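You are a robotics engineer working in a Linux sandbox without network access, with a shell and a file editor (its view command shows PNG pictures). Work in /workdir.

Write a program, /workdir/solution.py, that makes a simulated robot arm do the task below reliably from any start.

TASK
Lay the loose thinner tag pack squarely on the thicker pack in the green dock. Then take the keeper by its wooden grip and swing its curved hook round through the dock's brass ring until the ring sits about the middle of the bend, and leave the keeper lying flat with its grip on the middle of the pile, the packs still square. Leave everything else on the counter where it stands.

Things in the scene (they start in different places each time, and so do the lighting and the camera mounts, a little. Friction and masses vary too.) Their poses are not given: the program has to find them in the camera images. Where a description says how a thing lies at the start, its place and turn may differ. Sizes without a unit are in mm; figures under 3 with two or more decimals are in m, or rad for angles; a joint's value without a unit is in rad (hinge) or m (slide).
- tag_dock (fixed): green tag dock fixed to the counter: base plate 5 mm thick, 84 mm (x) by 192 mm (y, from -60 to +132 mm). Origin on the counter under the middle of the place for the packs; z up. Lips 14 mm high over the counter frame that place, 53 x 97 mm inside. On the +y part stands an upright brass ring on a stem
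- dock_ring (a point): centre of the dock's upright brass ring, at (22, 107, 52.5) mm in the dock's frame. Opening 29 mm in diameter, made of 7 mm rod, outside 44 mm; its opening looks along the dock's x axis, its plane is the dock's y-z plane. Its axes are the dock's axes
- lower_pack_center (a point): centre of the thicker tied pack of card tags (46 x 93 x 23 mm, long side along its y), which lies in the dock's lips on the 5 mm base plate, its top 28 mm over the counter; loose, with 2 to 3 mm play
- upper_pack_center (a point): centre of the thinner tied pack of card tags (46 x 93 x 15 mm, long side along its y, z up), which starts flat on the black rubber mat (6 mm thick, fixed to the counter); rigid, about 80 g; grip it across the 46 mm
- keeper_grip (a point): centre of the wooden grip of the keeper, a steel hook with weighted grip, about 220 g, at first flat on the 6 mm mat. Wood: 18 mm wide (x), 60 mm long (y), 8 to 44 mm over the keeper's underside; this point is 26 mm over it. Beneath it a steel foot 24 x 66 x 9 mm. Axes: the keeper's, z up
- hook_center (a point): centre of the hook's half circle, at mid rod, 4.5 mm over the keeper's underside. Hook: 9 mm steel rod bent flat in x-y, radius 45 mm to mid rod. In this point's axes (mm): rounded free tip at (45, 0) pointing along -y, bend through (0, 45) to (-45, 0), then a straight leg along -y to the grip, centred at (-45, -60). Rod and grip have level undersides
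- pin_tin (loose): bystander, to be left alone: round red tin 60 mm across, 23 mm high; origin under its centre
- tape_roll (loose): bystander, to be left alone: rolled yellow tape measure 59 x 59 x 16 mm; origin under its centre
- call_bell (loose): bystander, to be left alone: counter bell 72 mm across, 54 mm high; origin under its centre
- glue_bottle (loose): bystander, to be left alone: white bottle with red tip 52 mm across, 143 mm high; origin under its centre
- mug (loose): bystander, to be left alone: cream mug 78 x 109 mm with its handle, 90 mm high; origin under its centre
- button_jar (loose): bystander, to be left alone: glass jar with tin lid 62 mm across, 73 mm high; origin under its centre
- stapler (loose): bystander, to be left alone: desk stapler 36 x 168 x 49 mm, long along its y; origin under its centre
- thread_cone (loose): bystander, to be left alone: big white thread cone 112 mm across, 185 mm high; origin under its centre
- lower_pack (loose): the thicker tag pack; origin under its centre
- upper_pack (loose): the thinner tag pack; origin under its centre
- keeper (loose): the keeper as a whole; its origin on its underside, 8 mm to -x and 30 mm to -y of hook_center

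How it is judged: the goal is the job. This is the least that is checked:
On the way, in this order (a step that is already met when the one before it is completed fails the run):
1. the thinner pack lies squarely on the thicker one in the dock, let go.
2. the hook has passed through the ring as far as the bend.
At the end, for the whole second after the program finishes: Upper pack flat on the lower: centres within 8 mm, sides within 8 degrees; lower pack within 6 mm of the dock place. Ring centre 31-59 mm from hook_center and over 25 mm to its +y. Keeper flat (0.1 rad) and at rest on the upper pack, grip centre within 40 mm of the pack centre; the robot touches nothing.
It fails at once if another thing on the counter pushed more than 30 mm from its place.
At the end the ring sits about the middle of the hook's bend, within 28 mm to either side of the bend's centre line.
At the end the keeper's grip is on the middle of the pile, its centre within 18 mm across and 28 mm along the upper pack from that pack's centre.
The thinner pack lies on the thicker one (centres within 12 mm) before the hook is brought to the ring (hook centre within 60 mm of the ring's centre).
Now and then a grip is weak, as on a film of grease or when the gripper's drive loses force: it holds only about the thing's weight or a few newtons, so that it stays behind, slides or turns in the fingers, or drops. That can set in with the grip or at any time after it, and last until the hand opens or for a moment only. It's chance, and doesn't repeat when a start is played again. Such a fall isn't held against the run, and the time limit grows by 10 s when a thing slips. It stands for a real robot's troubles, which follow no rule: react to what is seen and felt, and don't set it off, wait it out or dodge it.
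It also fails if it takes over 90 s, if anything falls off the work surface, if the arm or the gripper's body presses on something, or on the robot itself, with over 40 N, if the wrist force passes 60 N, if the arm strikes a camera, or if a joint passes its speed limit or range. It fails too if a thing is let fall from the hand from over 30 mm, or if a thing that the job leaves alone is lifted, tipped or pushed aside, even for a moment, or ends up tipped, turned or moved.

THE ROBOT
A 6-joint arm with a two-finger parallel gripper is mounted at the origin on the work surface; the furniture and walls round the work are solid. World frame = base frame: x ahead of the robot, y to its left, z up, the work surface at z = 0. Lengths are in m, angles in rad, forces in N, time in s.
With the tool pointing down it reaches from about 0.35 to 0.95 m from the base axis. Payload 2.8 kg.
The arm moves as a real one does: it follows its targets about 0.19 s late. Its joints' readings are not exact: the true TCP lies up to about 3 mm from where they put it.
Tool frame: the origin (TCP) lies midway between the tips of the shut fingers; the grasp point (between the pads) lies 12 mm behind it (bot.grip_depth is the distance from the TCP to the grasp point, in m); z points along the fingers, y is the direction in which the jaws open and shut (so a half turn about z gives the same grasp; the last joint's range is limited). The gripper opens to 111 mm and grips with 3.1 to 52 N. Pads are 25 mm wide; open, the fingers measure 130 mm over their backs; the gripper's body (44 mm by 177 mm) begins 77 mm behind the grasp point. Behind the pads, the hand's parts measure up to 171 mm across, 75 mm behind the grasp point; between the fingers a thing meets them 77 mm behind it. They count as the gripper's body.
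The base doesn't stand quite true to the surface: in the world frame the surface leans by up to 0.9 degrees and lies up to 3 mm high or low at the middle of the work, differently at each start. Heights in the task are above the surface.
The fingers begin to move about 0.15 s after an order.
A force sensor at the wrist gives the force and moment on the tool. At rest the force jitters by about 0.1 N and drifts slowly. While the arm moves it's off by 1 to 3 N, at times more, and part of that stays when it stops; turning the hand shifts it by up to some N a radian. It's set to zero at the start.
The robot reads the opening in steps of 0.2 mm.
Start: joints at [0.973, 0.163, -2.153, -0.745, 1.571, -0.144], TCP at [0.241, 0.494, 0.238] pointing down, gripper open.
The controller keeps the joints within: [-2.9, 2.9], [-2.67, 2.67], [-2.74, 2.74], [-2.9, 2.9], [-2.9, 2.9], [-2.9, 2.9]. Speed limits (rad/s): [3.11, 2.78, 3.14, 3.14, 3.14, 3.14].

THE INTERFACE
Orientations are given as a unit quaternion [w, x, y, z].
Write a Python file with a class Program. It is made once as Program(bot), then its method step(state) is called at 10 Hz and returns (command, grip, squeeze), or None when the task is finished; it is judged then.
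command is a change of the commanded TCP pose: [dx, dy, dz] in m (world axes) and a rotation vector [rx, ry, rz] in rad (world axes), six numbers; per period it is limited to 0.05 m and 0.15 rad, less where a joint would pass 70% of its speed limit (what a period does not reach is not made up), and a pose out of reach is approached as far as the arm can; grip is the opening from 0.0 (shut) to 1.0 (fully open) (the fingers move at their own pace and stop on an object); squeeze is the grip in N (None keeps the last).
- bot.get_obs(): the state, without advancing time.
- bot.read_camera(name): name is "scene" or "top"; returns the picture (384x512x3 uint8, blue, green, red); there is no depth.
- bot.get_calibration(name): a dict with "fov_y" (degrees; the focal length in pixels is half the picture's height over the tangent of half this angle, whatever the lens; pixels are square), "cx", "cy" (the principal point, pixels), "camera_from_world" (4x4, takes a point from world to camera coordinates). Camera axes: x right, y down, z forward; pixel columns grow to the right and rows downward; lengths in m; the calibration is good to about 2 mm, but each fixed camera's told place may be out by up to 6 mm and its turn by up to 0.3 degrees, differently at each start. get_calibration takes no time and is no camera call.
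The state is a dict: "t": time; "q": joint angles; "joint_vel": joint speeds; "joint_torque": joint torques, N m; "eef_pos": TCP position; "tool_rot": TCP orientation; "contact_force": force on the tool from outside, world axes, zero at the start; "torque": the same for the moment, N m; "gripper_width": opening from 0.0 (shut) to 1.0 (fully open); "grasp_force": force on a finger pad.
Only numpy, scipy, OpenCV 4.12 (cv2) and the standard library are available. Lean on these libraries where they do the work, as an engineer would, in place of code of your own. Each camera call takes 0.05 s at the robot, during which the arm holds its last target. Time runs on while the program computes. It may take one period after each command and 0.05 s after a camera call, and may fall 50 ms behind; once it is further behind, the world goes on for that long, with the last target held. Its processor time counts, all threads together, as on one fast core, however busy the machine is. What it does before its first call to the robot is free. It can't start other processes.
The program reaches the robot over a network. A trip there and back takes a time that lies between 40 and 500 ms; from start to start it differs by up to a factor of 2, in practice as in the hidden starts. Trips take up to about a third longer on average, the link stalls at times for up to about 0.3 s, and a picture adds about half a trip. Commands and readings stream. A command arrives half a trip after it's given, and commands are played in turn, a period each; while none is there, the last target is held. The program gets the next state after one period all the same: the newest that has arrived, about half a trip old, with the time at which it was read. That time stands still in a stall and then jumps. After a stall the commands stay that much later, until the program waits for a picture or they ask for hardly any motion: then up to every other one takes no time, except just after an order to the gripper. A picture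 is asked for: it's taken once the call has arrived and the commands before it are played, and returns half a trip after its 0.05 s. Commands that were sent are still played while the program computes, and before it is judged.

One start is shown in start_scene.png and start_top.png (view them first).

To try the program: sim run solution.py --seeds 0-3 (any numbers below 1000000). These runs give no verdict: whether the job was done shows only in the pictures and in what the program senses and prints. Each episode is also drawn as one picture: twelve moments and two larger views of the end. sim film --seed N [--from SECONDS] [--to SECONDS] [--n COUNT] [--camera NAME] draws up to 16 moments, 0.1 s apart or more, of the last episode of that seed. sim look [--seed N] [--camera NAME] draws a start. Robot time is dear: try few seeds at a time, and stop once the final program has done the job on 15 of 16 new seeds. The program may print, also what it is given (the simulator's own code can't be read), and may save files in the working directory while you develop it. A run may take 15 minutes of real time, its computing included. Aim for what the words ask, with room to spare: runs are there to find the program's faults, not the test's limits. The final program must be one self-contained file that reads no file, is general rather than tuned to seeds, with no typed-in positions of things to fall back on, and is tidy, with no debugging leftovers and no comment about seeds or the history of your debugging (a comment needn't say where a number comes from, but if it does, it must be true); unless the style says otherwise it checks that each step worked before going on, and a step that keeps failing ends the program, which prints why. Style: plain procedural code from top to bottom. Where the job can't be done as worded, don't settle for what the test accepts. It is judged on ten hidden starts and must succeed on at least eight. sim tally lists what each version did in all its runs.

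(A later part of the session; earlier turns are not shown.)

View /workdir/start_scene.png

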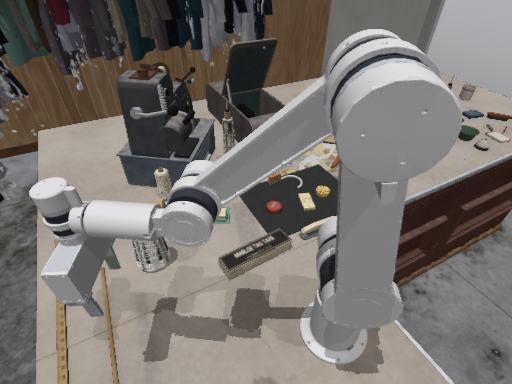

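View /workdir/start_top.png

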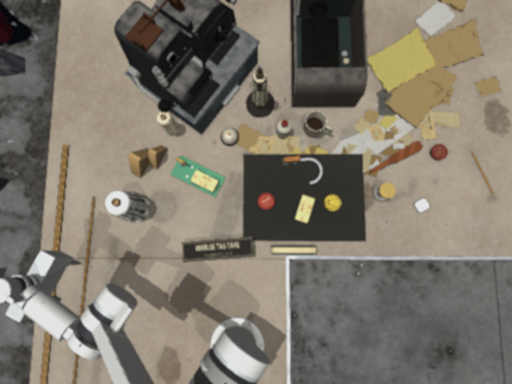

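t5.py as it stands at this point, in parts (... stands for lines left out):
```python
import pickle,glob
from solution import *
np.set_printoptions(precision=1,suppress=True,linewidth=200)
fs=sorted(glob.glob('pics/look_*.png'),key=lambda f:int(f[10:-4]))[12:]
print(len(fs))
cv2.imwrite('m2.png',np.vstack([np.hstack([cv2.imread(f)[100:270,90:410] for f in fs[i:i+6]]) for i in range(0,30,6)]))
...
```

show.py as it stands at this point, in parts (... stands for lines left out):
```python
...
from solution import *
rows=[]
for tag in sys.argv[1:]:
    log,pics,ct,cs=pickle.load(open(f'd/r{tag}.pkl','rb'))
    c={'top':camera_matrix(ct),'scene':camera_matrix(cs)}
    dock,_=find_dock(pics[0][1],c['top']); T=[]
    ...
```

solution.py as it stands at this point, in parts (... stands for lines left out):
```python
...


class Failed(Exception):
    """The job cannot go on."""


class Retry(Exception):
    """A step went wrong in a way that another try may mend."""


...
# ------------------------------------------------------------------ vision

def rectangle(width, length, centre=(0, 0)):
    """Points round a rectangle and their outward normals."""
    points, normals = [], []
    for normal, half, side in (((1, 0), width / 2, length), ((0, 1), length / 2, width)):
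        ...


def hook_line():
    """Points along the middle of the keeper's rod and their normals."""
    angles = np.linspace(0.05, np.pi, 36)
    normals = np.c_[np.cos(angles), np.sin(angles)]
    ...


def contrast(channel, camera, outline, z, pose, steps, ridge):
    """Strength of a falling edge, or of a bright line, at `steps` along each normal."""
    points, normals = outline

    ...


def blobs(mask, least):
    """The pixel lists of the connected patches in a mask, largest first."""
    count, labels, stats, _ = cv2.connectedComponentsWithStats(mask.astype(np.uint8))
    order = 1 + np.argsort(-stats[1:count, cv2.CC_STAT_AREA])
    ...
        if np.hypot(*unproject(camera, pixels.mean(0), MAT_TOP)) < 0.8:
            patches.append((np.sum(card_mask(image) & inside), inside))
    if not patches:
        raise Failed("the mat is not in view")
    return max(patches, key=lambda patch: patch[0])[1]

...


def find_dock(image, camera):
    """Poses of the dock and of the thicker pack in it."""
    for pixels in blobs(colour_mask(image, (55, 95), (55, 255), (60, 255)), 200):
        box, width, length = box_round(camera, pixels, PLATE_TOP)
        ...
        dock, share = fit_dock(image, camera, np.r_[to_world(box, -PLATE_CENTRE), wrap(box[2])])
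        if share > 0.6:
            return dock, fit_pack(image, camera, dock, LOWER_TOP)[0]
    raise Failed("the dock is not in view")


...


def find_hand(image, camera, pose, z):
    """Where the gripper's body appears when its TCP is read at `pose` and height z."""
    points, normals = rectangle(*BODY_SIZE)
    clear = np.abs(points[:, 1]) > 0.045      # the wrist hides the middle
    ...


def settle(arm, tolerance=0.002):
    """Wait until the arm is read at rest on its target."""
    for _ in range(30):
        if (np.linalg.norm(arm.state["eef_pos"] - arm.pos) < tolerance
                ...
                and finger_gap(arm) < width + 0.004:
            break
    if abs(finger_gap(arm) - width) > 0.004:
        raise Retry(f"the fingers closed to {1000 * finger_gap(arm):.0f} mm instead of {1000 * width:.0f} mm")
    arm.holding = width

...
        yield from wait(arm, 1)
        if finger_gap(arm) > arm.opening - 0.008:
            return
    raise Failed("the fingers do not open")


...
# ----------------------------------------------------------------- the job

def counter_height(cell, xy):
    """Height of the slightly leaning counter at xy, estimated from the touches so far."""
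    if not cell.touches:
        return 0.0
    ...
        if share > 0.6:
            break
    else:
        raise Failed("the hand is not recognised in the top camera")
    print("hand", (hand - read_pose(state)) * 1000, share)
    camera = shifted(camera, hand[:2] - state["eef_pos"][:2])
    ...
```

```bash
cd /workdir; cat > solution.py <<'E'
"""Lay the thin tag pack on the thick one, then swing the keeper's hook through the dock's ring.

Lengths are in m. A pose is (x, y, yaw). Heights of things are over the counter.
"""
from types import SimpleNamespace

import cv2
import numpy as np
from scipy.ndimage import map_coordinates
from scipy.optimize import least_squares
from scipy.spatial.transform import Rotation

# The things
MAT_TOP = 0.006
PACK_SIZE = np.array([0.046, 0.093])
PACK_HEIGHT = 0.015
PLATE_SIZE = np.array([0.084, 0.192])
PLATE_CENTRE = np.array([0.006, 0.036])   # in the dock's frame
PLATE_TOP = 0.005
LOWER_TOP = 0.028
PILE_TOP = LOWER_TOP + PACK_HEIGHT
RING = np.array([0.022, 0.107])           # in the dock's frame
RING_HEIGHT = 0.0525
RING_RADIUS = 0.018                       # to mid rod
HOOK_CENTRE = np.array([0.045, 0.060])    # in the keeper's frame, taken from the centre of its grip
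KEEPER_MASS_CENTRE = np.array([0.014, 0.031])
HOOK_RADIUS = 0.045
ROD_RADIUS = 0.0045
WOOD_SIZE = np.array([0.018, 0.060])
WOOD_TOP = 0.044

# The robot
PERIOD = 0.1
FULL_OPENING = 0.111
WRIST_RANGE = 2.8
BODY_SIZE = np.array([0.044, 0.177])      # the gripper's body, seen from above
BODY_TOP = 0.183                          # its top face over the TCP

# The way of working
TRIES = 4
TRAVEL_SPEED = 0.33
TURN_SPEED = 1.3
SWING_SPEED = 0.6
TOUCH_LEAD = 0.0026
CLEAR_HEIGHT = 0.11                       # fingertips pass over the keeper on the pile
PACK_CARRY = 0.068                        # the pack's underside passes over the keeper
KEEPER_CARRY = 0.088                      # the keeper's underside passes over the ring
PACK_GRIP_HEIGHT = 0.003                  # fingertips over the pack's underside
KEEPER_GRIP_HEIGHT = 0.017                # fingertips over the keeper's underside
PACK_SQUEEZE = 15
KEEPER_SQUEEZE = 40
SOFT_SQUEEZE = 8                          # carries the keeper, but lets it turn in the fingers
SWING_LIFT = 0.006                        # the keeper's underside over the pile during the swing
# The swing is measured by the ring's angle on the bend: 0 at the hook's tip, pi / 2 in the middle.
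SWING_START = -0.48
SWING_END = np.pi / 2
# Across the wood near the centre of mass, or end to end where the last joint cannot reach that.
KEEPER_GRASPS = (SimpleNamespace(spot=(0, 0.019), turn=-np.pi / 2, width=WOOD_SIZE[0]),
                 SimpleNamespace(spot=(0, 0), turn=0, width=WOOD_SIZE[1]))


class Failed(Exception):
    """The job cannot go on."""


class Retry(Exception):
    """A step went wrong in a way that another try may mend."""


# ---------------------------------------------------------------- geometry

def turn(angle):
    c, s = np.cos(angle), np.sin(angle)
    return np.array([[c, -s], [s, c]])


def bearing(vector):
    return np.arctan2(vector[1], vector[0])


def wrap(angle, period=2 * np.pi):
    return (angle + period / 2) % period - period / 2


def to_world(pose, points):
    return np.asarray(points) @ turn(pose[2]).T + pose[:2]


def to_local(pose, points):
    return (np.asarray(points) - pose[:2]) @ turn(pose[2])


def within(pose, size, xy):
    return np.all(np.abs(to_local(pose, xy)) < size / 2)


def camera_matrix(calibration):
    focal = 192 / np.tan(np.radians(calibration["fov_y"]) / 2)
    lens = np.array([[focal, 0, calibration["cx"]], [0, focal, calibration["cy"]], [0, 0, 1]])
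    return lens @ np.asarray(calibration["camera_from_world"])[:3]


def plane_to_image(camera, z):
    return np.c_[camera[:, :2], camera[:, 2] * z + camera[:, 3]]


def warp(matrix, points):
    points = np.asarray(points, float)
    return cv2.perspectiveTransform(points.reshape(-1, 1, 2), matrix).reshape(points.shape)


def project(camera, points, z):
    return warp(plane_to_image(camera, z), points)


def unproject(camera, pixels, z):
    return warp(np.linalg.inv(plane_to_image(camera, z)), pixels)


def rectangle(size, centre=(0, 0)):
    """Points round a rectangle and their outward normals."""
    points, normals = [], []
    for normal in np.array([(1, 0), (-1, 0), (0, 1), (0, -1)], float):
        side = np.abs(normal[::-1]) @ size
        for s in np.linspace(0.006 - side / 2, side / 2 - 0.006, int(side / 0.004)):
            points.append(centre + normal * size / 2 + s * normal[::-1])
            normals.append(normal)
    return np.array(points), np.array(normals)


def hook_line():
    """Points along the middle of the keeper's rod and their normals."""
    angles = np.linspace(0.05, np.pi, 36)
    normals = np.c_[np.cos(angles), np.sin(angles)]
    leg = np.c_[np.zeros(4), np.linspace(0.056, 0.044, 4)]
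    return np.r_[HOOK_CENTRE + HOOK_RADIUS * normals, leg], np.r_[normals, [(-1, 0)] * 4]


# ------------------------------------------------------------- image tools

def channels(image):
    return cv2.split(image.astype(np.float32))


def sample(channel, pixels):
    return map_coordinates(channel, [pixels[..., 1], pixels[..., 0]], order=1, mode="nearest")


def counter_gains(image):
    """Colour gains that give the counter, which fills most of the picture's middle, a standard tone."""
    pixels = image[100:270, 90:410].reshape(-1, 3)
    return np.array([138, 152, 166]) / np.median(pixels[pixels.max(1) > 100], axis=0)


def balanced(image, gains):
    return np.uint8(np.clip(image * gains, 0, 255))


def colour_mask(image, hue, saturation, value):
    return cv2.inRange(cv2.cvtColor(image, cv2.COLOR_BGR2HSV), *zip(hue, saturation, value)) > 0


def card_mask(image):
    return colour_mask(image, (18, 45), (58, 135), (80, 255))


def opened(mask, size):
    return cv2.morphologyEx(np.uint8(mask), cv2.MORPH_OPEN, np.ones((size, size))) > 0


def blobs(mask, least):
    """The pixel lists of the connected patches in a mask, largest first."""
    count, labels, stats, _ = cv2.connectedComponentsWithStats(np.uint8(mask))
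    order = 1 + np.argsort(-stats[1:count, cv2.CC_STAT_AREA])
    return [np.argwhere(labels == k)[:, ::-1] for k in order if stats[k, cv2.CC_STAT_AREA] >= least]


def hull_mask(image, pixels):
    hull = cv2.convexHull(np.int32(np.round(pixels)))
    return cv2.fillConvexPoly(np.zeros(image.shape[:2], np.uint8), hull, 1) > 0


def box_round(camera, pixels, z):
    """Pose (y along the long side) and size of the smallest rectangle round a patch."""
    centre, (a, b), angle = cv2.minAreaRect(np.float32(unproject(camera, pixels, z)))
    return np.r_[centre, np.radians(angle) + (np.pi / 2 if a > b else 0)], np.sort([a, b])


def contrast(channel, camera, outline, z, pose, steps, ridge):
    """Strength of a falling edge, or of a bright line, at `steps` along each normal."""
    points, normals = outline

    def at(shift):
        spots = points[:, None] + normals[:, None] * (steps + shift)[None, :, None]
        return sample(channel, project(camera, to_world(pose, spots), z))

    if ridge:
        sides = np.array([at(-0.008), at(0.008)])
        return at(0) - 0.25 * sides.min(0) - 0.75 * sides.max(0)
    return at(-0.003) - at(0.003)


def fit_outline(channel, camera, outline, z, pose, reach=0.008, ridge=False):
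    """Pull an outline at height z onto the picture. Returns its pose and the share of it that fits."""
    points, normals = outline
    swell = 0.0                               # blur makes bright things look a little larger
    most_swell = 0.0 if ridge else 0.003
    for span, loss in ((reach, "soft_l1"), (0.005, "cauchy"), (0.004, "cauchy")):
        steps = swell + np.arange(-span, span + 1e-6, 0.0005)
        strength = contrast(channel, camera, outline, z, pose, steps, ridge)
        seen = strength.max(1) > 10
        if seen.sum() < 10:
            return pose, 0.0
        weights = np.clip(strength - 0.8 * strength.max(1, keepdims=True), 0, None)[seen]
        found = to_world(pose, points[seen] + normals[seen] * (weights @ steps / weights.sum(1))[:, None])

        def misses_mm(p):
            outward = ((to_local(p, found) - points[seen]) * normals[seen]).sum(1)
            return 1000 * (outward - np.clip(p[3], -most_swell, most_swell))

        fit = least_squares(misses_mm, np.r_[pose, swell], loss=loss, x_scale=(1, 1, 20, 1), ftol=1e-4)
        pose, swell = fit.x[:3], np.clip(fit.x[3], -most_swell, most_swell)
    return pose, np.sum(np.abs(fit.fun) < 2) / len(points)


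def best_shift(channel, pixels, reach):
    """The shift, in pixels, that lays a curve best on the channel's thin bright lines."""
    lines = cv2.morphologyEx(channel, cv2.MORPH_TOPHAT, np.ones((5, 5)))
    lines = cv2.GaussianBlur(np.minimum(lines, 0.05), (0, 0), 0.7)
    steps = np.arange(-reach, reach + 0.01, 0.25)
    shifts = np.dstack(np.meshgrid(steps, steps)).reshape(-1, 2)
    return shifts[sample(lines, pixels + shifts[:, None]).sum(1).argmax()]


# ---------------------------------------------------------- finding things

def find_mat(image, camera):
    """Pose and size of the mat: the largest dark patch within the arm's reach and ahead of its base."""
    for pixels in blobs(opened(image.max(2) < 100, 5), 3000):
        pose, size = box_round(camera, pixels, MAT_TOP)
        if pose[0] > 0.3 and np.hypot(*pose[:2]) < 0.8 and size[1] < 0.8:
            return pose, size
    raise Failed("the mat is not in view")


def fit_pack(image, camera, pose, top):
    return fit_outline(channels(image)[2], camera, rectangle(PACK_SIZE), top - 0.003, pose)


def find_dock(image, camera):
    """Poses of the dock and of the thicker pack in it."""
    blue, green, red = channels(image)
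    greenness = 400 * (green - red) / (blue + green + red + 30)
    for pixels in blobs(colour_mask(image, (55, 95), (55, 255), (40, 255)), 200):
        box, size = box_round(camera, pixels, PLATE_TOP)
        cards = np.argwhere(card_mask(image) & hull_mask(image, pixels))[:, ::-1]
        if np.abs(size - PLATE_SIZE).max() > 0.03 or len(cards) < 100:
            continue
        if to_local(box, unproject(camera, cards.mean(0), LOWER_TOP))[1] > 0:
            box[2] += np.pi
        dock, share = fit_outline(greenness, camera, rectangle(PLATE_SIZE, PLATE_CENTRE), PLATE_TOP,
                                  np.r_[to_world(box, -PLATE_CENTRE), wrap(box[2])])
        if share > 0.6:
            lower, share = fit_pack(image, camera, dock, LOWER_TOP)
            return dock, lower if share > 0.7 else dock
    raise Failed("the dock is not in view")


def support_height(cell, xy, stack_top):
    """Height of what carries a thing whose centre of mass is at xy."""
    if within(cell.lower, PACK_SIZE, xy):
        return stack_top
    return MAT_TOP if within(cell.mat, cell.mat_size, xy) else 0.0


def cover_card(cell, image, xy, z):
    """Pose of the pack-sized rectangle near xy that best covers card, above all card not of the thicker pack."""
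    step, half, kernel_half = 0.0015, 70, 38
    raster = np.array([[step, 0, xy[0] - half * step], [0, step, xy[1] - half * step], [0, 0, 1]])

    def card(picture):
        return card_mask(cv2.warpPerspective(picture, plane_to_image(cell.camera, z) @ raster, (2 * half,) * 2,
                                             flags=cv2.INTER_CUBIC | cv2.WARP_INVERSE_MAP))

    grid = np.dstack(np.meshgrid(*[np.arange(2 * half)] * 2))
    in_dock = np.all(np.abs(to_local(cell.lower, warp(raster, grid))) < PACK_SIZE / 2 + 0.012, axis=2)
    worth = np.float32(np.where(card(image), np.where(card(cell.first_image) & in_dock, 0.3, 1), -1))
    around = (grid[:2 * kernel_half + 1, :2 * kernel_half + 1] - kernel_half) * step
    best = (-np.inf, None)
    for yaw in cell.lower[2] + np.radians(np.arange(-90, 90, 3)):
        inside = (PACK_SIZE / 2 + 0.0015 - np.abs(around @ turn(yaw))).min(2)
        scores = cv2.matchTemplate(worth, np.float32(np.clip(0.5 + inside / 0.004, 0, 1)), cv2.TM_CCORR)
        _, score, _, corner = cv2.minMaxLoc(scores)
        if score > best[0]:
            best = (score, np.r_[warp(raster, np.add(corner, kernel_half)), yaw])
    return best[1]


def find_pack(cell, image):
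    """Pose of the thinner pack. If no card lies anywhere else, it is looked for on the thicker one."""
    for pixels in blobs(opened(card_mask(image) & cell.area & ~cell.old_card, 3), 100):
        xy = unproject(cell.camera, pixels.mean(0), MAT_TOP + PACK_HEIGHT)
        if within(cell.lower, PACK_SIZE + 0.07, xy):
            break
        top = support_height(cell, xy, LOWER_TOP) + PACK_HEIGHT
        pose, share = fit_pack(image, cell.camera, box_round(cell.camera, pixels, top)[0], top)
        if share < 0.7:
            pose, share = fit_pack(image, cell.camera, cover_card(cell, image, xy, top), top)
        if share > 0.55:
            return pose
    else:
        xy = cell.lower[:2]
    return cover_card(cell, image, xy, PILE_TOP - PACK_HEIGHT / 2)


def fit_keeper(cell, image, pixels, underside):
    """Pose of a keeper whose wood is the given patch, and the share of its hook that is seen."""
    blue, green, red = channels(image)
    line, rod = hook_line(), underside + ROD_RADIUS
    steel = blue + 2 * (blue - green)
    centre = unproject(cell.camera, pixels.mean(0), underside + WOOD_TOP - 0.008)
    guesses = [np.r_[centre, yaw] for yaw in np.radians(np.arange(0, 360, 4))]
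    steps = np.array([-0.003, 0, 0.003])
    scores = [contrast(steel, cell.camera, line, rod, g, steps, True).max(1).clip(0, 40).sum() for g in guesses]
    hook, share = fit_outline(steel, cell.camera, line, rod, guesses[np.argmax(scores)], ridge=True)
    wood, _ = fit_outline(red - green, cell.camera, rectangle(WOOD_SIZE), underside + WOOD_TOP - 0.004,
                          np.r_[centre, hook[2]])
    span = to_world(hook, HOOK_CENTRE) - wood[:2]
    yaw = bearing(span) - bearing(HOOK_CENTRE)
    return np.r_[wood[:2] + (span - turn(yaw) @ HOOK_CENTRE) / 2, yaw], share


def find_keeper(cell, image):
    """Pose of the keeper and the height of its underside."""
    patches = blobs(opened(colour_mask(image, (6, 17), (100, 255), (60, 255)), 2) & cell.area, 25)[:5]
    fits = [(*fit_keeper(cell, image, pixels, MAT_TOP), pixels) for pixels in patches]
    pose, share, pixels = max(fits, key=lambda fit: fit[1], default=(None, 0, None))
    if share < 0.5:
        raise Retry("the keeper is not seen lying flat")
    underside = support_height(cell, to_world(pose, KEEPER_MASS_CENTRE / 2), PILE_TOP)
    if underside != MAT_TOP:
        pose, _ = fit_keeper(cell, image, pixels, underside)
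    return pose, underside


def find_hand(image, camera, pose, z):
    """Where the gripper's body appears when its TCP is read at `pose` and height z."""
    points, normals = rectangle(BODY_SIZE)
    clear = np.abs(points[:, 1]) > 0.045      # the wrist hides the middle
    return fit_outline(channels(image)[0], camera, (points[clear], normals[clear]), z + BODY_TOP, pose, 0.018)


def hook_error(image, camera, dock, keeper, underside):
    """How far, in pixels of the side view, the held hook is from where it should be next to the ring."""
    blue, green, red = channels(image)
    tint = (blue - green) / (blue + green + red + 30)      # high for steel, low for brass, also in shadow
    rim = [project(camera, to_world(dock, RING + (0, RING_RADIUS * np.cos(a))), RING_HEIGHT + RING_RADIUS * np.sin(a))
           for a in np.linspace(0, 2 * np.pi, 30, endpoint=False)]
    camera_error = best_shift(-tint, np.array(rim), 6)
    bend = project(camera, to_world(keeper, hook_line()[0][:30]), underside + ROD_RADIUS)
    return best_shift(tint, bend + camera_error, 10)


# ------------------------------------------------------------------ motion
# The generators yield one command per period; arm.state is fresh after each.

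def finger_gap(arm):
    return arm.state["gripper_width"] * FULL_OPENING


def read_pose(state):
    x_axis = Rotation.from_quat(state["tool_rot"], scalar_first=True).apply([1, 0, 0])
    return np.r_[state["eef_pos"][:2], bearing(x_axis)]


def base_angle(arm, xy):
    return bearing(xy) - np.arcsin(arm.side_offset / np.hypot(*xy))


def nearest_yaw(arm, xy, yaw, period):
    """Of yaw and its repeats, the nearest one within the last joint's range at xy, or None."""
    options = [y for y in yaw + period * np.arange(-4, 5) if abs(y - base_angle(arm, xy)) < WRIST_RANGE]
    return min(options, key=lambda y: abs(y - arm.yaw), default=None)


def send(arm, pos, yaw):
    command = np.r_[pos - arm.pos, 0, 0, yaw - arm.yaw]
    arm.pos, arm.yaw = np.array(pos, float), yaw
    yield command
    if arm.holding and finger_gap(arm) < arm.holding - 0.005:
        arm.holding = None
        raise Retry("the thing slipped out of the fingers")


def wait(arm, periods):
    for _ in range(periods):
        yield from send(arm, arm.pos, arm.yaw)


def progress(seconds):
    """Fractions from 0 to 1, one per period, evenly paced but for a soft start and stop."""
    pace = np.convolve(np.ones(max(1, int(np.ceil(seconds / PERIOD)))), [1, 2, 2, 1])
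    return np.cumsum(pace) / pace.sum()


def move(arm, xy=None, z=None, yaw=None, speed=TRAVEL_SPEED):
    start, start_yaw = arm.pos, arm.yaw
    way = np.r_[start[:2] if xy is None else xy, start[2] if z is None else z] - start
    spin = 0 if yaw is None else yaw - start_yaw
    for f in progress(max(np.linalg.norm(way) / speed, abs(spin) / TURN_SPEED)):
        yield from send(arm, start + f * way, start_yaw + f * spin)


def settle(arm, tolerance=0.002):
    """Wait until the arm is read at rest on its target."""
    for _ in range(30):
        if (np.linalg.norm(arm.state["eef_pos"] - arm.pos) < tolerance
                and abs(wrap(read_pose(arm.state)[2] - arm.yaw)) < 0.01
                and np.abs(arm.state["joint_vel"]).max() < 0.03):
            return
        yield from wait(arm, 1)
    if np.linalg.norm(arm.state["eef_pos"] - arm.pos) > 0.005:
        arm.pos = np.array(arm.state["eef_pos"], float)
        raise Retry("the arm did not reach its target")


def look(arm, name):
    yield from wait(arm, 4)
    return arm.bot.read_camera(name)


def touch_down(arm, lowest):
    """Lower until something pushes back. Returns the height of the touch, or None if `lowest` comes first.

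    The target leads the read height by TOUCH_LEAD at most, which bounds the force however late the
    readings are. A light push that lasts also counts, as a weakly held thing slides in the fingers.
    """
    yield from settle(arm, 0.003)
    forces = [arm.state["contact_force"][2]]
    heights = [arm.state["eef_pos"][2]]
    while heights[-1] > lowest:
        z = np.clip(heights[-1] - TOUCH_LEAD, arm.pos[2] - 0.0007, arm.pos[2])
        yield from send(arm, np.r_[arm.pos[:2], z], arm.yaw)
        forces.append(arm.state["contact_force"][2])
        heights.append(arm.state["eef_pos"][2])
        push = np.array(forces) - np.median(forces[:-1])
        lasting = len(push) > 5 and push[-3:].min() > 1.1
        if push[-1] > 3 or lasting:
            yield from send(arm, np.r_[arm.pos[:2], heights[-1]], arm.yaw)
            return heights[-3] if lasting else heights[-1]
        if len(heights) > 30 and heights[-30] - heights[-1] < 0.0005:
            return heights[-1]
    return None


def grasp(arm, width, squeeze):
    arm.opening, arm.squeeze = 0.0, squeeze
    for _ in range(25):
        gap, time = finger_gap(arm), arm.state["t"]
        yield from wait(arm, 1)
        if arm.state["t"] > time and abs(finger_gap(arm) - gap) < 0.0005 and gap < width + 0.004:
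            break
    if abs(finger_gap(arm) - width) > 0.004:
        raise Retry(f"the fingers closed to {1000 * finger_gap(arm):.0f} mm instead of {1000 * width:.0f} mm")
    arm.holding = width


def release(arm):
    """Open the fingers a little and rise clear."""
    arm.holding, arm.opening = None, min(finger_gap(arm) + 0.02, FULL_OPENING)
    for _ in range(25):
        yield from wait(arm, 1)
        if finger_gap(arm) > arm.opening - 0.008:
            break
    else:
        raise Failed("the fingers do not open")
    yield from move(arm, z=max(arm.pos[2], CLEAR_HEIGHT))


# ----------------------------------------------------------------- the job

def counter_height(cell, xy):
    """Height of the slightly leaning counter at xy, estimated from the touches so far."""
    touches = np.array(cell.touches).reshape(-1, 3)
    spread = np.array([0.003, 0.008, 0.008])       # expected size of the offset and of the two slopes
    rows = np.c_[np.ones(len(touches)), touches[:, :2] - cell.middle] * spread
    plane = np.linalg.solve(rows.T @ rows + 0.0007 ** 2 * np.eye(3), rows.T @ touches[:, 2]) * spread
    return plane @ np.r_[1, xy - cell.middle]


def describe(image, camera, gains):
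    """What stays put during the job."""
    mat, mat_size = find_mat(image, camera)
    dock, lower = find_dock(image, camera)
    mat_pixels = project(camera, to_world(mat, rectangle(mat_size)[0]), MAT_TOP)
    near_dock = project(camera, to_world(dock, rectangle(PLATE_SIZE + 0.2, PLATE_CENTRE)[0]), 0)
    old_card = cv2.dilate(np.uint8(card_mask(image) & ~hull_mask(image, mat_pixels)), np.ones((3, 3))) > 0
    return SimpleNamespace(camera=camera, gains=gains, first_image=image, image=image, old_card=old_card,
                           area=hull_mask(image, np.r_[mat_pixels, near_dock]), mat=mat, mat_size=mat_size,
                           dock=dock, lower=lower, middle=mat[:2] + (dock[:2] - mat[:2]) / 3,
                           touches=[], hooked=False)


def survey(arm):
    """Picture the counter, then correct the camera's told place by looking at the robot's own hand."""
    camera = camera_matrix(arm.bot.get_calibration("top"))
    image = arm.bot.read_camera("top")
    gains = counter_gains(image)
    image = balanced(image, gains)
    cell = describe(image, camera, gains)
    for attempt in range(TRIES):
        spot = cell.middle + (0, -0.03 * attempt)
        yield from move(arm, spot, yaw=base_angle(arm, spot))
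        yield from move(arm, z=CLEAR_HEIGHT)
        yield from wait(arm, 3)
        picture = yield from look(arm, "top")
        state = arm.bot.get_obs()
        hand, share = find_hand(picture, camera, read_pose(state), state["eef_pos"][2])
        if share > 0.7:
            offset = hand[:2] - state["eef_pos"][:2]
            print("DBG hand", offset * 1000, share)
            return describe(image, np.c_[camera[:, :3], camera[:, 3] + camera[:, :2] @ offset], gains)
    raise Failed("the hand is not recognised in the top camera")


def look_at_dock(arm, cell):
    yield from move(arm, cell.mat[:2], yaw=np.clip(arm.yaw, -2, 2))
    return balanced((yield from look(arm, "top")), cell.gains)


def look_at_all(arm, cell):
    """Let go, withdraw to where the arm hides nothing, and picture the counter afresh."""
    yield from release(arm)
    yield from move(arm, z=arm.home[2])
    yield from move(arm, arm.home[:2], yaw=arm.home_yaw)
    cell.image = balanced((yield from look(arm, "top")), cell.gains)


def lay_pack(arm, cell, pack):
    xy = pack[:2]
    support = support_height(cell, xy, LOWER_TOP)
    floor = counter_height(cell, xy) + support
    arm.opening = PACK_SIZE[0] + 0.02
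    yield from move(arm, xy, yaw=nearest_yaw(arm, xy, pack[2] + np.pi / 2, np.pi))
    yield from move(arm, z=floor + 0.045)
    if support != LOWER_TOP:
        by_dock = within(cell.dock, 2 * (PLATE_SIZE / 2 + PLATE_CENTRE) + 0.04, xy)
        yield from move(arm, z=floor + (LOWER_TOP if by_dock else 0) + 0.008, speed=0.07)
        floor = yield from touch_down(arm, floor - 0.012)
        if floor is None:
            raise Retry("nothing was felt beside the pack")
        if support == MAT_TOP:
            cell.touches.append(np.r_[xy, floor - MAT_TOP])
    yield from move(arm, z=floor + PACK_GRIP_HEIGHT, speed=0.05)
    yield from settle(arm, 0.0015)
    yield from grasp(arm, PACK_SIZE[0], PACK_SQUEEZE)
    grip_height = arm.state["eef_pos"][2] - floor

    xy = cell.lower[:2]
    rest = counter_height(cell, xy) + LOWER_TOP + grip_height
    yield from move(arm, z=PACK_CARRY + grip_height, speed=0.2)
    yield from move(arm, xy, yaw=nearest_yaw(arm, xy, cell.lower[2] + np.pi / 2, np.pi))
    yield from move(arm, z=rest + 0.008, speed=0.07)
    touch = yield from touch_down(arm, rest - 0.012)
    if touch is not None and support == MAT_TOP:
        cell.touches.append(np.r_[xy, touch - grip_height - LOWER_TOP])
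    print("DBG touches", [t[2] * 1000 for t in cell.touches], grip_height, arm.state["t"])
    yield from release(arm)


def check_pile(cell, image, most_shift, most_turn):
    pack = find_pack(cell, image)
    shift, twist = np.linalg.norm(pack[:2] - cell.lower[:2]), abs(wrap(pack[2] - cell.lower[2], np.pi))
    print("DBG pile", to_local(cell.lower, pack[:2]) * 1000, np.degrees(twist))
    return shift < most_shift and twist < most_turn


def stack_packs(arm, cell):
    for _ in range(TRIES):
        try:
            yield from lay_pack(arm, cell, find_pack(cell, cell.image))
            if check_pile(cell, (yield from look_at_dock(arm, cell)), 0.0045, 0.07):
                return
            raise Retry("the pack does not lie square")
        except Retry as reason:
            print("Laying the pack:", reason)
        yield from look_at_all(arm, cell)
        if check_pile(cell, cell.image, 0.0045, 0.07):
            return
    raise Failed("the thinner pack could not be laid squarely on the thicker one")


def keeper_at(dock, angle):
    """The keeper's pose with the ring at `angle` on the bend.

    The rod ends up slightly askew in the ring, which brings the grip over the middle of the pile.
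    """
    skew = np.interp(angle, (SWING_START, SWING_END), (-0.1, 0.2))
    yaw = dock[2] + np.pi / 2 - angle + skew
    in_ring = HOOK_CENTRE + HOOK_RADIUS * np.array([np.cos(angle), np.sin(angle)])
    return np.r_[to_world(dock, RING) - turn(yaw) @ in_ring, yaw]


def ring_on_bend(cell, keeper):
    """The ring's angle on the bend and its distance from the middle of the rod."""
    ring = to_local(keeper, to_world(cell.dock, RING)) - HOOK_CENTRE
    return bearing(ring), abs(np.linalg.norm(ring) - HOOK_RADIUS)


def hand_at(cell, hold, angle):
    pose = keeper_at(cell.dock, angle)
    return to_world(pose, hold.spot), pose[2] + hold.turn


def pauses(arm, cell, hold, start, end):
    """Angles to rest at: a joint that reverses lags until the arm rests, so just after each turning point."""
    angles = np.linspace(start, end, 100)
    spots = [hand_at(cell, hold, angle)[0] for angle in angles]
    headings = np.sign(np.diff([(base_angle(arm, xy), np.hypot(*xy)) for xy in spots], axis=0))
    turning = angles[1:-1][np.any(headings[1:] != headings[:-1], axis=1)]
    stops = np.r_[start, turning] + np.sign(end - start) * 0.14
    return [*stops[(end - stops) * np.sign(end - start) > 0.1], end]


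def swing(arm, cell, hold, end, most_force=np.inf):
    """Turn the held keeper about its hook's centre from hold.angle to `end`, and come to rest."""
    start, free = hold.angle, arm.state["contact_force"]
    for f in progress(abs(end - start) / SWING_SPEED):
        hold.angle = start + f * (end - start)
        cell.hooked = hold.angle > 0.1
        xy, yaw = hand_at(cell, hold, hold.angle)
        yield from send(arm, np.r_[xy, arm.pos[2]], yaw)
        if np.linalg.norm(arm.state["contact_force"] - free) > most_force:
            raise Retry("the hook met resistance")
    yield from settle(arm, 0.0015)


def take_keeper(arm, cell, keeper, underside, squeeze):
    """Grasp the keeper and return how it is held."""
    for way in KEEPER_GRASPS:
        xy = to_world(keeper, way.spot)
        yaw = nearest_yaw(arm, xy, keeper[2] + way.turn, 2 * np.pi)
        if yaw is not None:
            break
    floor = counter_height(cell, xy) + underside
    arm.opening = way.width + 0.024
    yield from move(arm, xy, yaw=yaw)
    yield from move(arm, z=floor + 0.07)
    yield from move(arm, z=floor + KEEPER_GRIP_HEIGHT, speed=0.08)
    yield from settle(arm)
    yield from grasp(arm, way.width, squeeze)
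    print("DBG keeper", keeper, way.width, underside)
    return SimpleNamespace(**vars(way), height=arm.state["eef_pos"][2] - floor, angle=None)


def put_keeper_back(arm, cell, hold):
    """Draw the hook out of the ring and lay the keeper where it first lay, letting it level in the fingers."""
    if hold.angle is not None:
        yield from swing(arm, cell, hold, SWING_START)
    xy = to_world(cell.keeper_place, hold.spot)
    yaw = nearest_yaw(arm, xy, cell.keeper_place[2] + hold.turn, 2 * np.pi)
    if yaw is None:
        yaw = cell.keeper_place[2] + hold.turn
        yaw = base_angle(arm, xy) + np.clip(wrap(yaw - base_angle(arm, xy)), -WRIST_RANGE, WRIST_RANGE)
    rest = counter_height(cell, xy) + MAT_TOP + hold.height
    yield from move(arm, z=KEEPER_CARRY + hold.height + 0.02, speed=0.15)
    yield from move(arm, xy, yaw=yaw)
    yield from move(arm, z=rest + 0.045, speed=0.15)
    arm.squeeze = SOFT_SQUEEZE
    yield from move(arm, z=rest, speed=0.05)
    yield from settle(arm, 0.003)


def thread_keeper(arm, cell):
    keeper, underside = find_keeper(cell, cell.image)
    angle, miss = ring_on_bend(cell, keeper)
    in_ring = cell.hooked and angle > 0 and miss < 0.016
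    hold = yield from take_keeper(arm, cell, keeper, underside, SOFT_SQUEEZE if in_ring else KEEPER_SQUEEZE)
    rest = counter_height(cell, cell.dock[:2]) + PILE_TOP + hold.height
    try:
        if in_ring:
            yield from move(arm, z=rest + SWING_LIFT + 0.002, speed=0.04)
            xy, yaw = hand_at(cell, hold, angle)
            yield from move(arm, xy, yaw=yaw, speed=0.03)
        else:
            angle, cell.hooked = SWING_START, False
            xy, yaw = hand_at(cell, hold, angle)
            yield from move(arm, z=KEEPER_CARRY + hold.height, speed=0.15)
            yield from move(arm, xy, yaw=yaw)
            yield from wait(arm, 3)
            yield from move(arm, z=rest + SWING_LIFT, speed=0.07)
        hold.angle = angle
        yield from settle(arm)
        for stop in pauses(arm, cell, hold, angle, SWING_END):
            yield from swing(arm, cell, hold, stop, most_force=8)
            if hold.angle < -0.25:
                error = hook_error((yield from look(arm, "scene")), camera_matrix(arm.bot.get_calibration("scene")),
                                   cell.dock, keeper_at(cell.dock, hold.angle), PILE_TOP + SWING_LIFT)
                print("DBG hook error", error)
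                if np.linalg.norm(error) > 2:
                    raise Retry("the keeper has shifted in the fingers")
    except Retry:
        if arm.holding:
            yield from put_keeper_back(arm, cell, hold)
        raise
    touch = yield from touch_down(arm, rest - 0.008)
    print("DBG rest", touch and (touch - rest) * 1000)
    yield from release(arm)


def check_keeper(cell, image):
    keeper, _ = find_keeper(cell, image)
    angle, miss = ring_on_bend(cell, keeper)
    across, along = np.abs(to_local(cell.lower, keeper[:2]))
    print("DBG final", to_local(cell.lower, keeper[:2]) * 1000, np.degrees(angle), miss * 1000)
    if abs(angle - SWING_END) > 0.35 or miss > 0.011:
        raise Retry("the ring is not about the middle of the bend")
    if across > 0.01 or along > 0.016:
        raise Retry("the grip is not on the middle of the pile")
    if not check_pile(cell, image, 0.007, 0.12):
        raise Failed("the keeper is in place, but the packs are no longer square")


def hook_keeper(arm, cell):
    for _ in range(TRIES):
        try:
            yield from thread_keeper(arm, cell)
            check_keeper(cell, (yield from look_at_dock(arm, cell)))
            return
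        except Retry as reason:
            print("Hooking the keeper:", reason)
        yield from look_at_all(arm, cell)
    raise Failed("the keeper could not be hooked through the ring")


def job(arm):
    try:
        cell = yield from survey(arm)
        cell.keeper_place, _ = find_keeper(cell, cell.image)
        yield from stack_packs(arm, cell)
        yield from hook_keeper(arm, cell)
        print("Done.")
    except (Failed, Retry) as reason:
        print("Stopped:", reason)


class Program:
    def __init__(self, bot):
        state = bot.get_obs()
        home = np.array(state["eef_pos"], float)
        yaw = read_pose(state)[2]
        self.arm = SimpleNamespace(bot=bot, state=state, pos=home, yaw=yaw, home=home, home_yaw=yaw,
                                   opening=FULL_OPENING, squeeze=PACK_SQUEEZE, holding=None,
                                   side_offset=(home[:2] @ turn(state["q"][0]))[1])
        self.commands = job(self.arm)

    def step(self, state):
        self.arm.state = state
        command = next(self.commands, None)
        if command is None:
            return None
        return command, self.arm.opening / FULL_OPENING, self.arm.squeeze
E
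cat > t6.py <<'E'
import pickle,glob,time
from solution import *
np.set_printoptions(precision=3,suppress=True,linewidth=200)
ps=[pickle.load(open(f,'rb')) for f in sorted(glob.glob('d/p*.pkl'),key=lambda f:int(f[3:].split('_')[0]))]
fs=sorted(glob.glob('pics/look_*.png'),key=lambda f:int(f[10:-4]))[12:]
items=[(d['top'][0],d['ct']) for d in ps]+[(cv2.imread(f),ps[6]['ct']) for f in fs]
T=[]
for i,(raw,c) in enumerate(items):
    P=camera_matrix(c); t=time.process_time(); g=counter_gains(raw); im=balanced(raw,g)
    z=cv2.resize(im[140:260,130:390],None,fx=1.5,fy=1.5,interpolation=cv2.INTER_CUBIC)
    try:
        cell=describe(im,P,g); pk=find_pack(cell,im); k,u=find_keeper(cell,im); t=time.process_time()-t
        hsv=cv2.cvtColor(im,cv2.COLOR_BGR2HSV); col=lambda p,h:hsv[tuple(project(P,p,h).round().astype(int)[::-1])]
        print(i,round(t,2),g,cell.mat_size,to_local(cell.dock,cell.lower[:2])*1e3,round(fit_pack(im,P,pk,.021)[1],2),round(fit_pack(im,P,cell.lower,.028)[1],2),u,round(np.degrees(cell.dock[2])),'pack',col(to_world(pk,(.012,.025)),.02),'wood',col(k[:2],.05))
        for o,p,h in((rectangle(PLATE_SIZE,PLATE_CENTRE),cell.dock,.005),(rectangle(PACK_SIZE),pk,.021),(hook_line(),k,.0105),(rectangle(cell.mat_size),cell.mat,.006)):
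            for q in (project(P,to_world(p,o[0]),h)-[130,140]+.5)*1.5-.5: cv2.circle(z,q.round().astype(int),0,(255,0,0))
    except Exception as e: print(i,repr(e))
    T.append(z)
cv2.imwrite('m1.png',np.vstack([np.hstack(T[i:i+5]) for i in range(2,42,5)]))
for tag,off in (('45570',(.005,.0014)),('03160',(-.003,.0076))):
    log,pics,ct,cs=pickle.load(open(f'd/r{tag}.pkl','rb')); P=camera_matrix(ct); P[:,3]+=P[:,:2]@off
    g=counter_gains(pics[0][1]); cell=describe(balanced(pics[0][1],g),P,g)
    t=time.process_time(); check_pile(cell,balanced(pics[2][1],g),1,1); print(time.process_time()-t)
    try: check_keeper(cell,balanced(pics[5][1],g))
    except Retry as e: print(e)
    yaw=cell.dock[2]+np.pi/2; k=np.r_[to_world(cell.dock,RING)-turn(yaw)@(HOOK_CENTRE+(.045,-.022)),yaw]
    print(hook_error(pics[4][1],camera_matrix(cs),cell.dock,k,.049))
E
python3 t6.py
```

View /workdir/m1.png

```text
0 0.12 [1.053 0.987 0.988] [0.38  0.675] [ 0.333 -0.69 ] 0.88 0.72 0.006 30 pack [ 23  80 242] wood [ 12 150 201]
1 0.14 [0.958 0.938 0.954] [0.379 0.556] [0.962 1.602] 1.0 0.91 0.006 -25 pack [ 22  81 232] wood [ 12 144 181]
2 0.12 [0.965 0.956 0.971] [0.379 0.542] [-0.557  0.094] 1.0 0.82 0.006 22 pack [ 22  84 235] wood [ 13 143 182]
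3 0.11 [0.926 0.894 0.902] [0.384 0.545] [0.319 0.315] 1.0 1.0 0.006 -21 pack [ 22  82 221] wood [ 13 146 199]
4 0.13 [0.868 0.84  0.856] [0.378 0.676] [0.735 0.613] 0.94 1.0 0.006 -28 pack [ 27  58 212] wood [ 14 144 197]
5 0.13 [0.932 0.894 0.888] [0.381 0.544] [-0.406  0.031] 0.84 1.0 0.006 -13 pack [ 32  57 218] wood [ 13 150 194]
6 0.11 [1.03  1.02  1.044] [0.378 0.675] [1.789 0.901] 0.69 1.0 0.006 4 pack [ 27  76 233] wood [ 13 142 210]
7 0.13 [0.92  0.864 0.843] [0.38  0.556] [ 1.946 -0.308] 1.0 0.78 0.006 38 pack [ 33  54 213] wood [ 14 142 200]
8 0.1 [0.958 0.927 0.933] [0.386 0.666] [1.106 1.407] 0.85 0.76 0.006 21 pack [ 26  68 230] wood [ 14 151 182]
9 0.12 [1.038 1.02  1.031] [0.38 0.67] [-0.544  0.28 ] 0.84 0.69 0.006 1 pack [ 23  89 243] wood [ 13 148 179]
10 0.09 [0.958 0.933 0.933] [0.381 0.538] [ 0.514 -0.243] 0.96 0.96 0.006 -31 pack [ 24  75 232] wood [ 13 140 220]
11 0.14 [1.    0.981 0.988] [0.381 0.67 ] [-0.521  1.691] 1.0 0.57 0.006 -18 pack [ 24  77 244] wood [ 13 144 182]
12 0.21 [1.113 1.086 1.107] [0.379 0.709] [-0.275 -1.374] 1.0 1.0 0.006 20 pack [ 21  91 251] wood [ 13 146 192]
13 0.1 [0.986 0.968 0.994] [0.381 0.542] [1.311 0.859] 0.9 1.0 0.006 1 pack [ 21  84 242] wood [ 12 143 202]
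14 0.11 [0.885 0.859 0.851] [0.373 0.688] [1.088 2.203] 0.97 0.82 0.006 23 pack [ 28  60 211] wood [ 12 148 188]
15 0.12 [1.16  1.094 1.085] [0.387 0.542] [1.263 0.172] 0.94 0.78 0.006 -27 pack [ 23  84 255] wood [ 13 144 189]
16 0.14 [0.945 0.938 0.949] [0.392 0.684] [0.188 0.548] 1.0 0.84 0.006 1 pack [ 27  70 216] wood [ 14 148 213]
17 0.1 [0.972 0.938 0.943] [0.383 0.667] [ 0.239 -1.205] 0.93 1.0 0.006 -10 pack [ 24  73 234] wood [ 13 141 176]
18 0.09 [0.958 0.956 0.982] [0.383 0.544] [1.262 0.724] 1.0 0.81 0.006 -6 pack [ 22  85 236] wood [ 14 146 199]
19 0.12 [1.053 1.02  1.044] [0.378 0.672] [1.078 0.116] 0.85 1.0 0.006 7 pack [ 22  86 249] wood [ 12 149 200]
20 0.17 [0.92  0.927 0.96 ] [0.386 0.691] [-0.047  0.071] 1.0 1.0 0.006 7 pack [ 21  82 237] wood [ 13 147 208]
21 0.1 [1.    0.962 0.96 ] [0.378 0.678] [ 0.08  -0.588] 0.97 0.94 0.006 14 pack [ 23  80 235] wood [ 13 143 203]
22 0.13 [1.053 1.056 1.078] [0.376 0.687] [1.366 0.925] 0.85 1.0 0.006 5 pack [ 23  89 253] wood [ 12 146 216]
23 0.14 [0.939 0.905 0.927] [0.389 0.668] [ 1.674 -0.65 ] 1.0 0.88 0.006 -1 pack [ 24  70 231] wood [ 13 146 180]
24 0.13 [0.958 0.962 1.   ] [0.383 0.676] [0.979 0.783] 0.84 1.0 0.006 -15 pack [ 25  77 226] wood [ 13 151 205]
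25 0.1 [0.89  0.899 0.938] [0.384 0.573] [1.164 0.102] 1.0 0.82 0.006 14 pack [ 22  81 228] wood [ 14 147 214]
26 0.14 [0.986 0.944 0.938] [0.388 0.549] [0.121 1.515] 1.0 1.0 0.006 11 pack [ 26  73 227] wood [ 12 143 204]
27 0.1 [0.979 0.938 0.954] [0.387 0.548] [-0.137 -1.705] 1.0 0.91 0.006 24 pack [ 22  88 228] wood [ 13 141 219]
28 0.13 [0.965 0.921 0.922] [0.383 0.555] [1.392 0.614] 0.93 0.76 0.006 -3 pack [ 24  77 224] wood [ 13 147 196]
29 0.14 [1.007 0.974 0.994] [0.383 0.544] [ 0.373 -0.347] 0.96 1.0 0.006 11 pack [ 25  78 239] wood [ 14 147 196]
30 0.14 [1.    0.981 0.994] [0.388 0.56 ] [ 2.472 -1.646] 1.0 1.0 0.006 -1 pack [ 24  82 232] wood [ 12 146 213]
31 0.19 [0.896 0.879 0.883] [0.379 0.692] [0.656 2.33 ] 1.0 1.0 0.006 9 pack [ 28  58 220] wood [ 13 144 204]
32 0.13 [0.939 0.921 0.943] [0.393 0.554] [1.111 2.053] 1.0 1.0 0.006 -23 pack [ 21  84 231] wood [ 11 145 201]
33 0.12 [1.    0.981 0.988] [0.38  0.554] [ 1.716 -0.964] 0.99 1.0 0.006 18 pack [ 23  82 239] wood [ 11 145 185]
34 0.12 [0.979 0.968 0.994] [0.39  0.679] [0.48  0.671] 0.99 0.66 0.006 25 pack [ 24  75 237] wood [ 13 144 179]
35 0.13 [0.965 0.91  0.888] [0.384 0.551] [0.635 0.145] 1.0 0.88 0.006 20 pack [ 29  61 221] wood [ 13 150 197]
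36 0.1 [1.038 1.    0.994] [0.39  0.672] [-0.25   0.615] 1.0 1.0 0.006 25 pack [ 23  87 234] wood [ 13 144 156]
37 0.1 [1.087 1.048 1.064] [0.383 0.682] [0.828 0.326] 1.0 1.0 0.006 5 pack [ 23  86 254] wood [ 13 146 196]
38 0.1 [1.007 0.968 0.971] [0.384 0.687] [1.504 0.   ] 1.0 1.0 0.006 8 pack [ 26  72 234] wood [ 14 147 184]
39 0.1 [1.007 1.    1.031] [0.391 0.566] [0.84  1.102] 1.0 0.97 0.006 -40 pack [ 22  84 249] wood [ 12 147 210]
40 0.11 [1.007 0.944 0.922] [0.384 0.672] [0.566 2.722] 1.0 0.91 0.006 16 pack [ 24  76 228] wood [ 12 146 211]
41 0.11 [1.062 1.056 1.092] [0.384 0.55 ] [ 0.961 -1.006] 0.87 1.0 0.006 10 pack [ 22  90 253] wood [ 13 146 218]
DBG pile [1.267 2.508] 0.0
0.07724757999999987
DBG final [-1.618 -2.731] 91.51073441327671 3.6116849600831697
DBG pile [ -47.03  -353.689] 24.54889501435151
Traceback (most recent call last):
  File "/workdir/t6.py", line 24, in <module>
    try: check_keeper(cell,balanced(pics[5][1],g))
         ~~~~~~~~~~~~^^^^^^^^^^^^^^^^^^^^^^^^^^^^^
  File "/workdir/solution.py", line 721, in check_keeper
    raise Failed("the keeper is in place, but the packs are no longer square")
solution.Failed: the keeper is in place, but the packs are no longer square
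```

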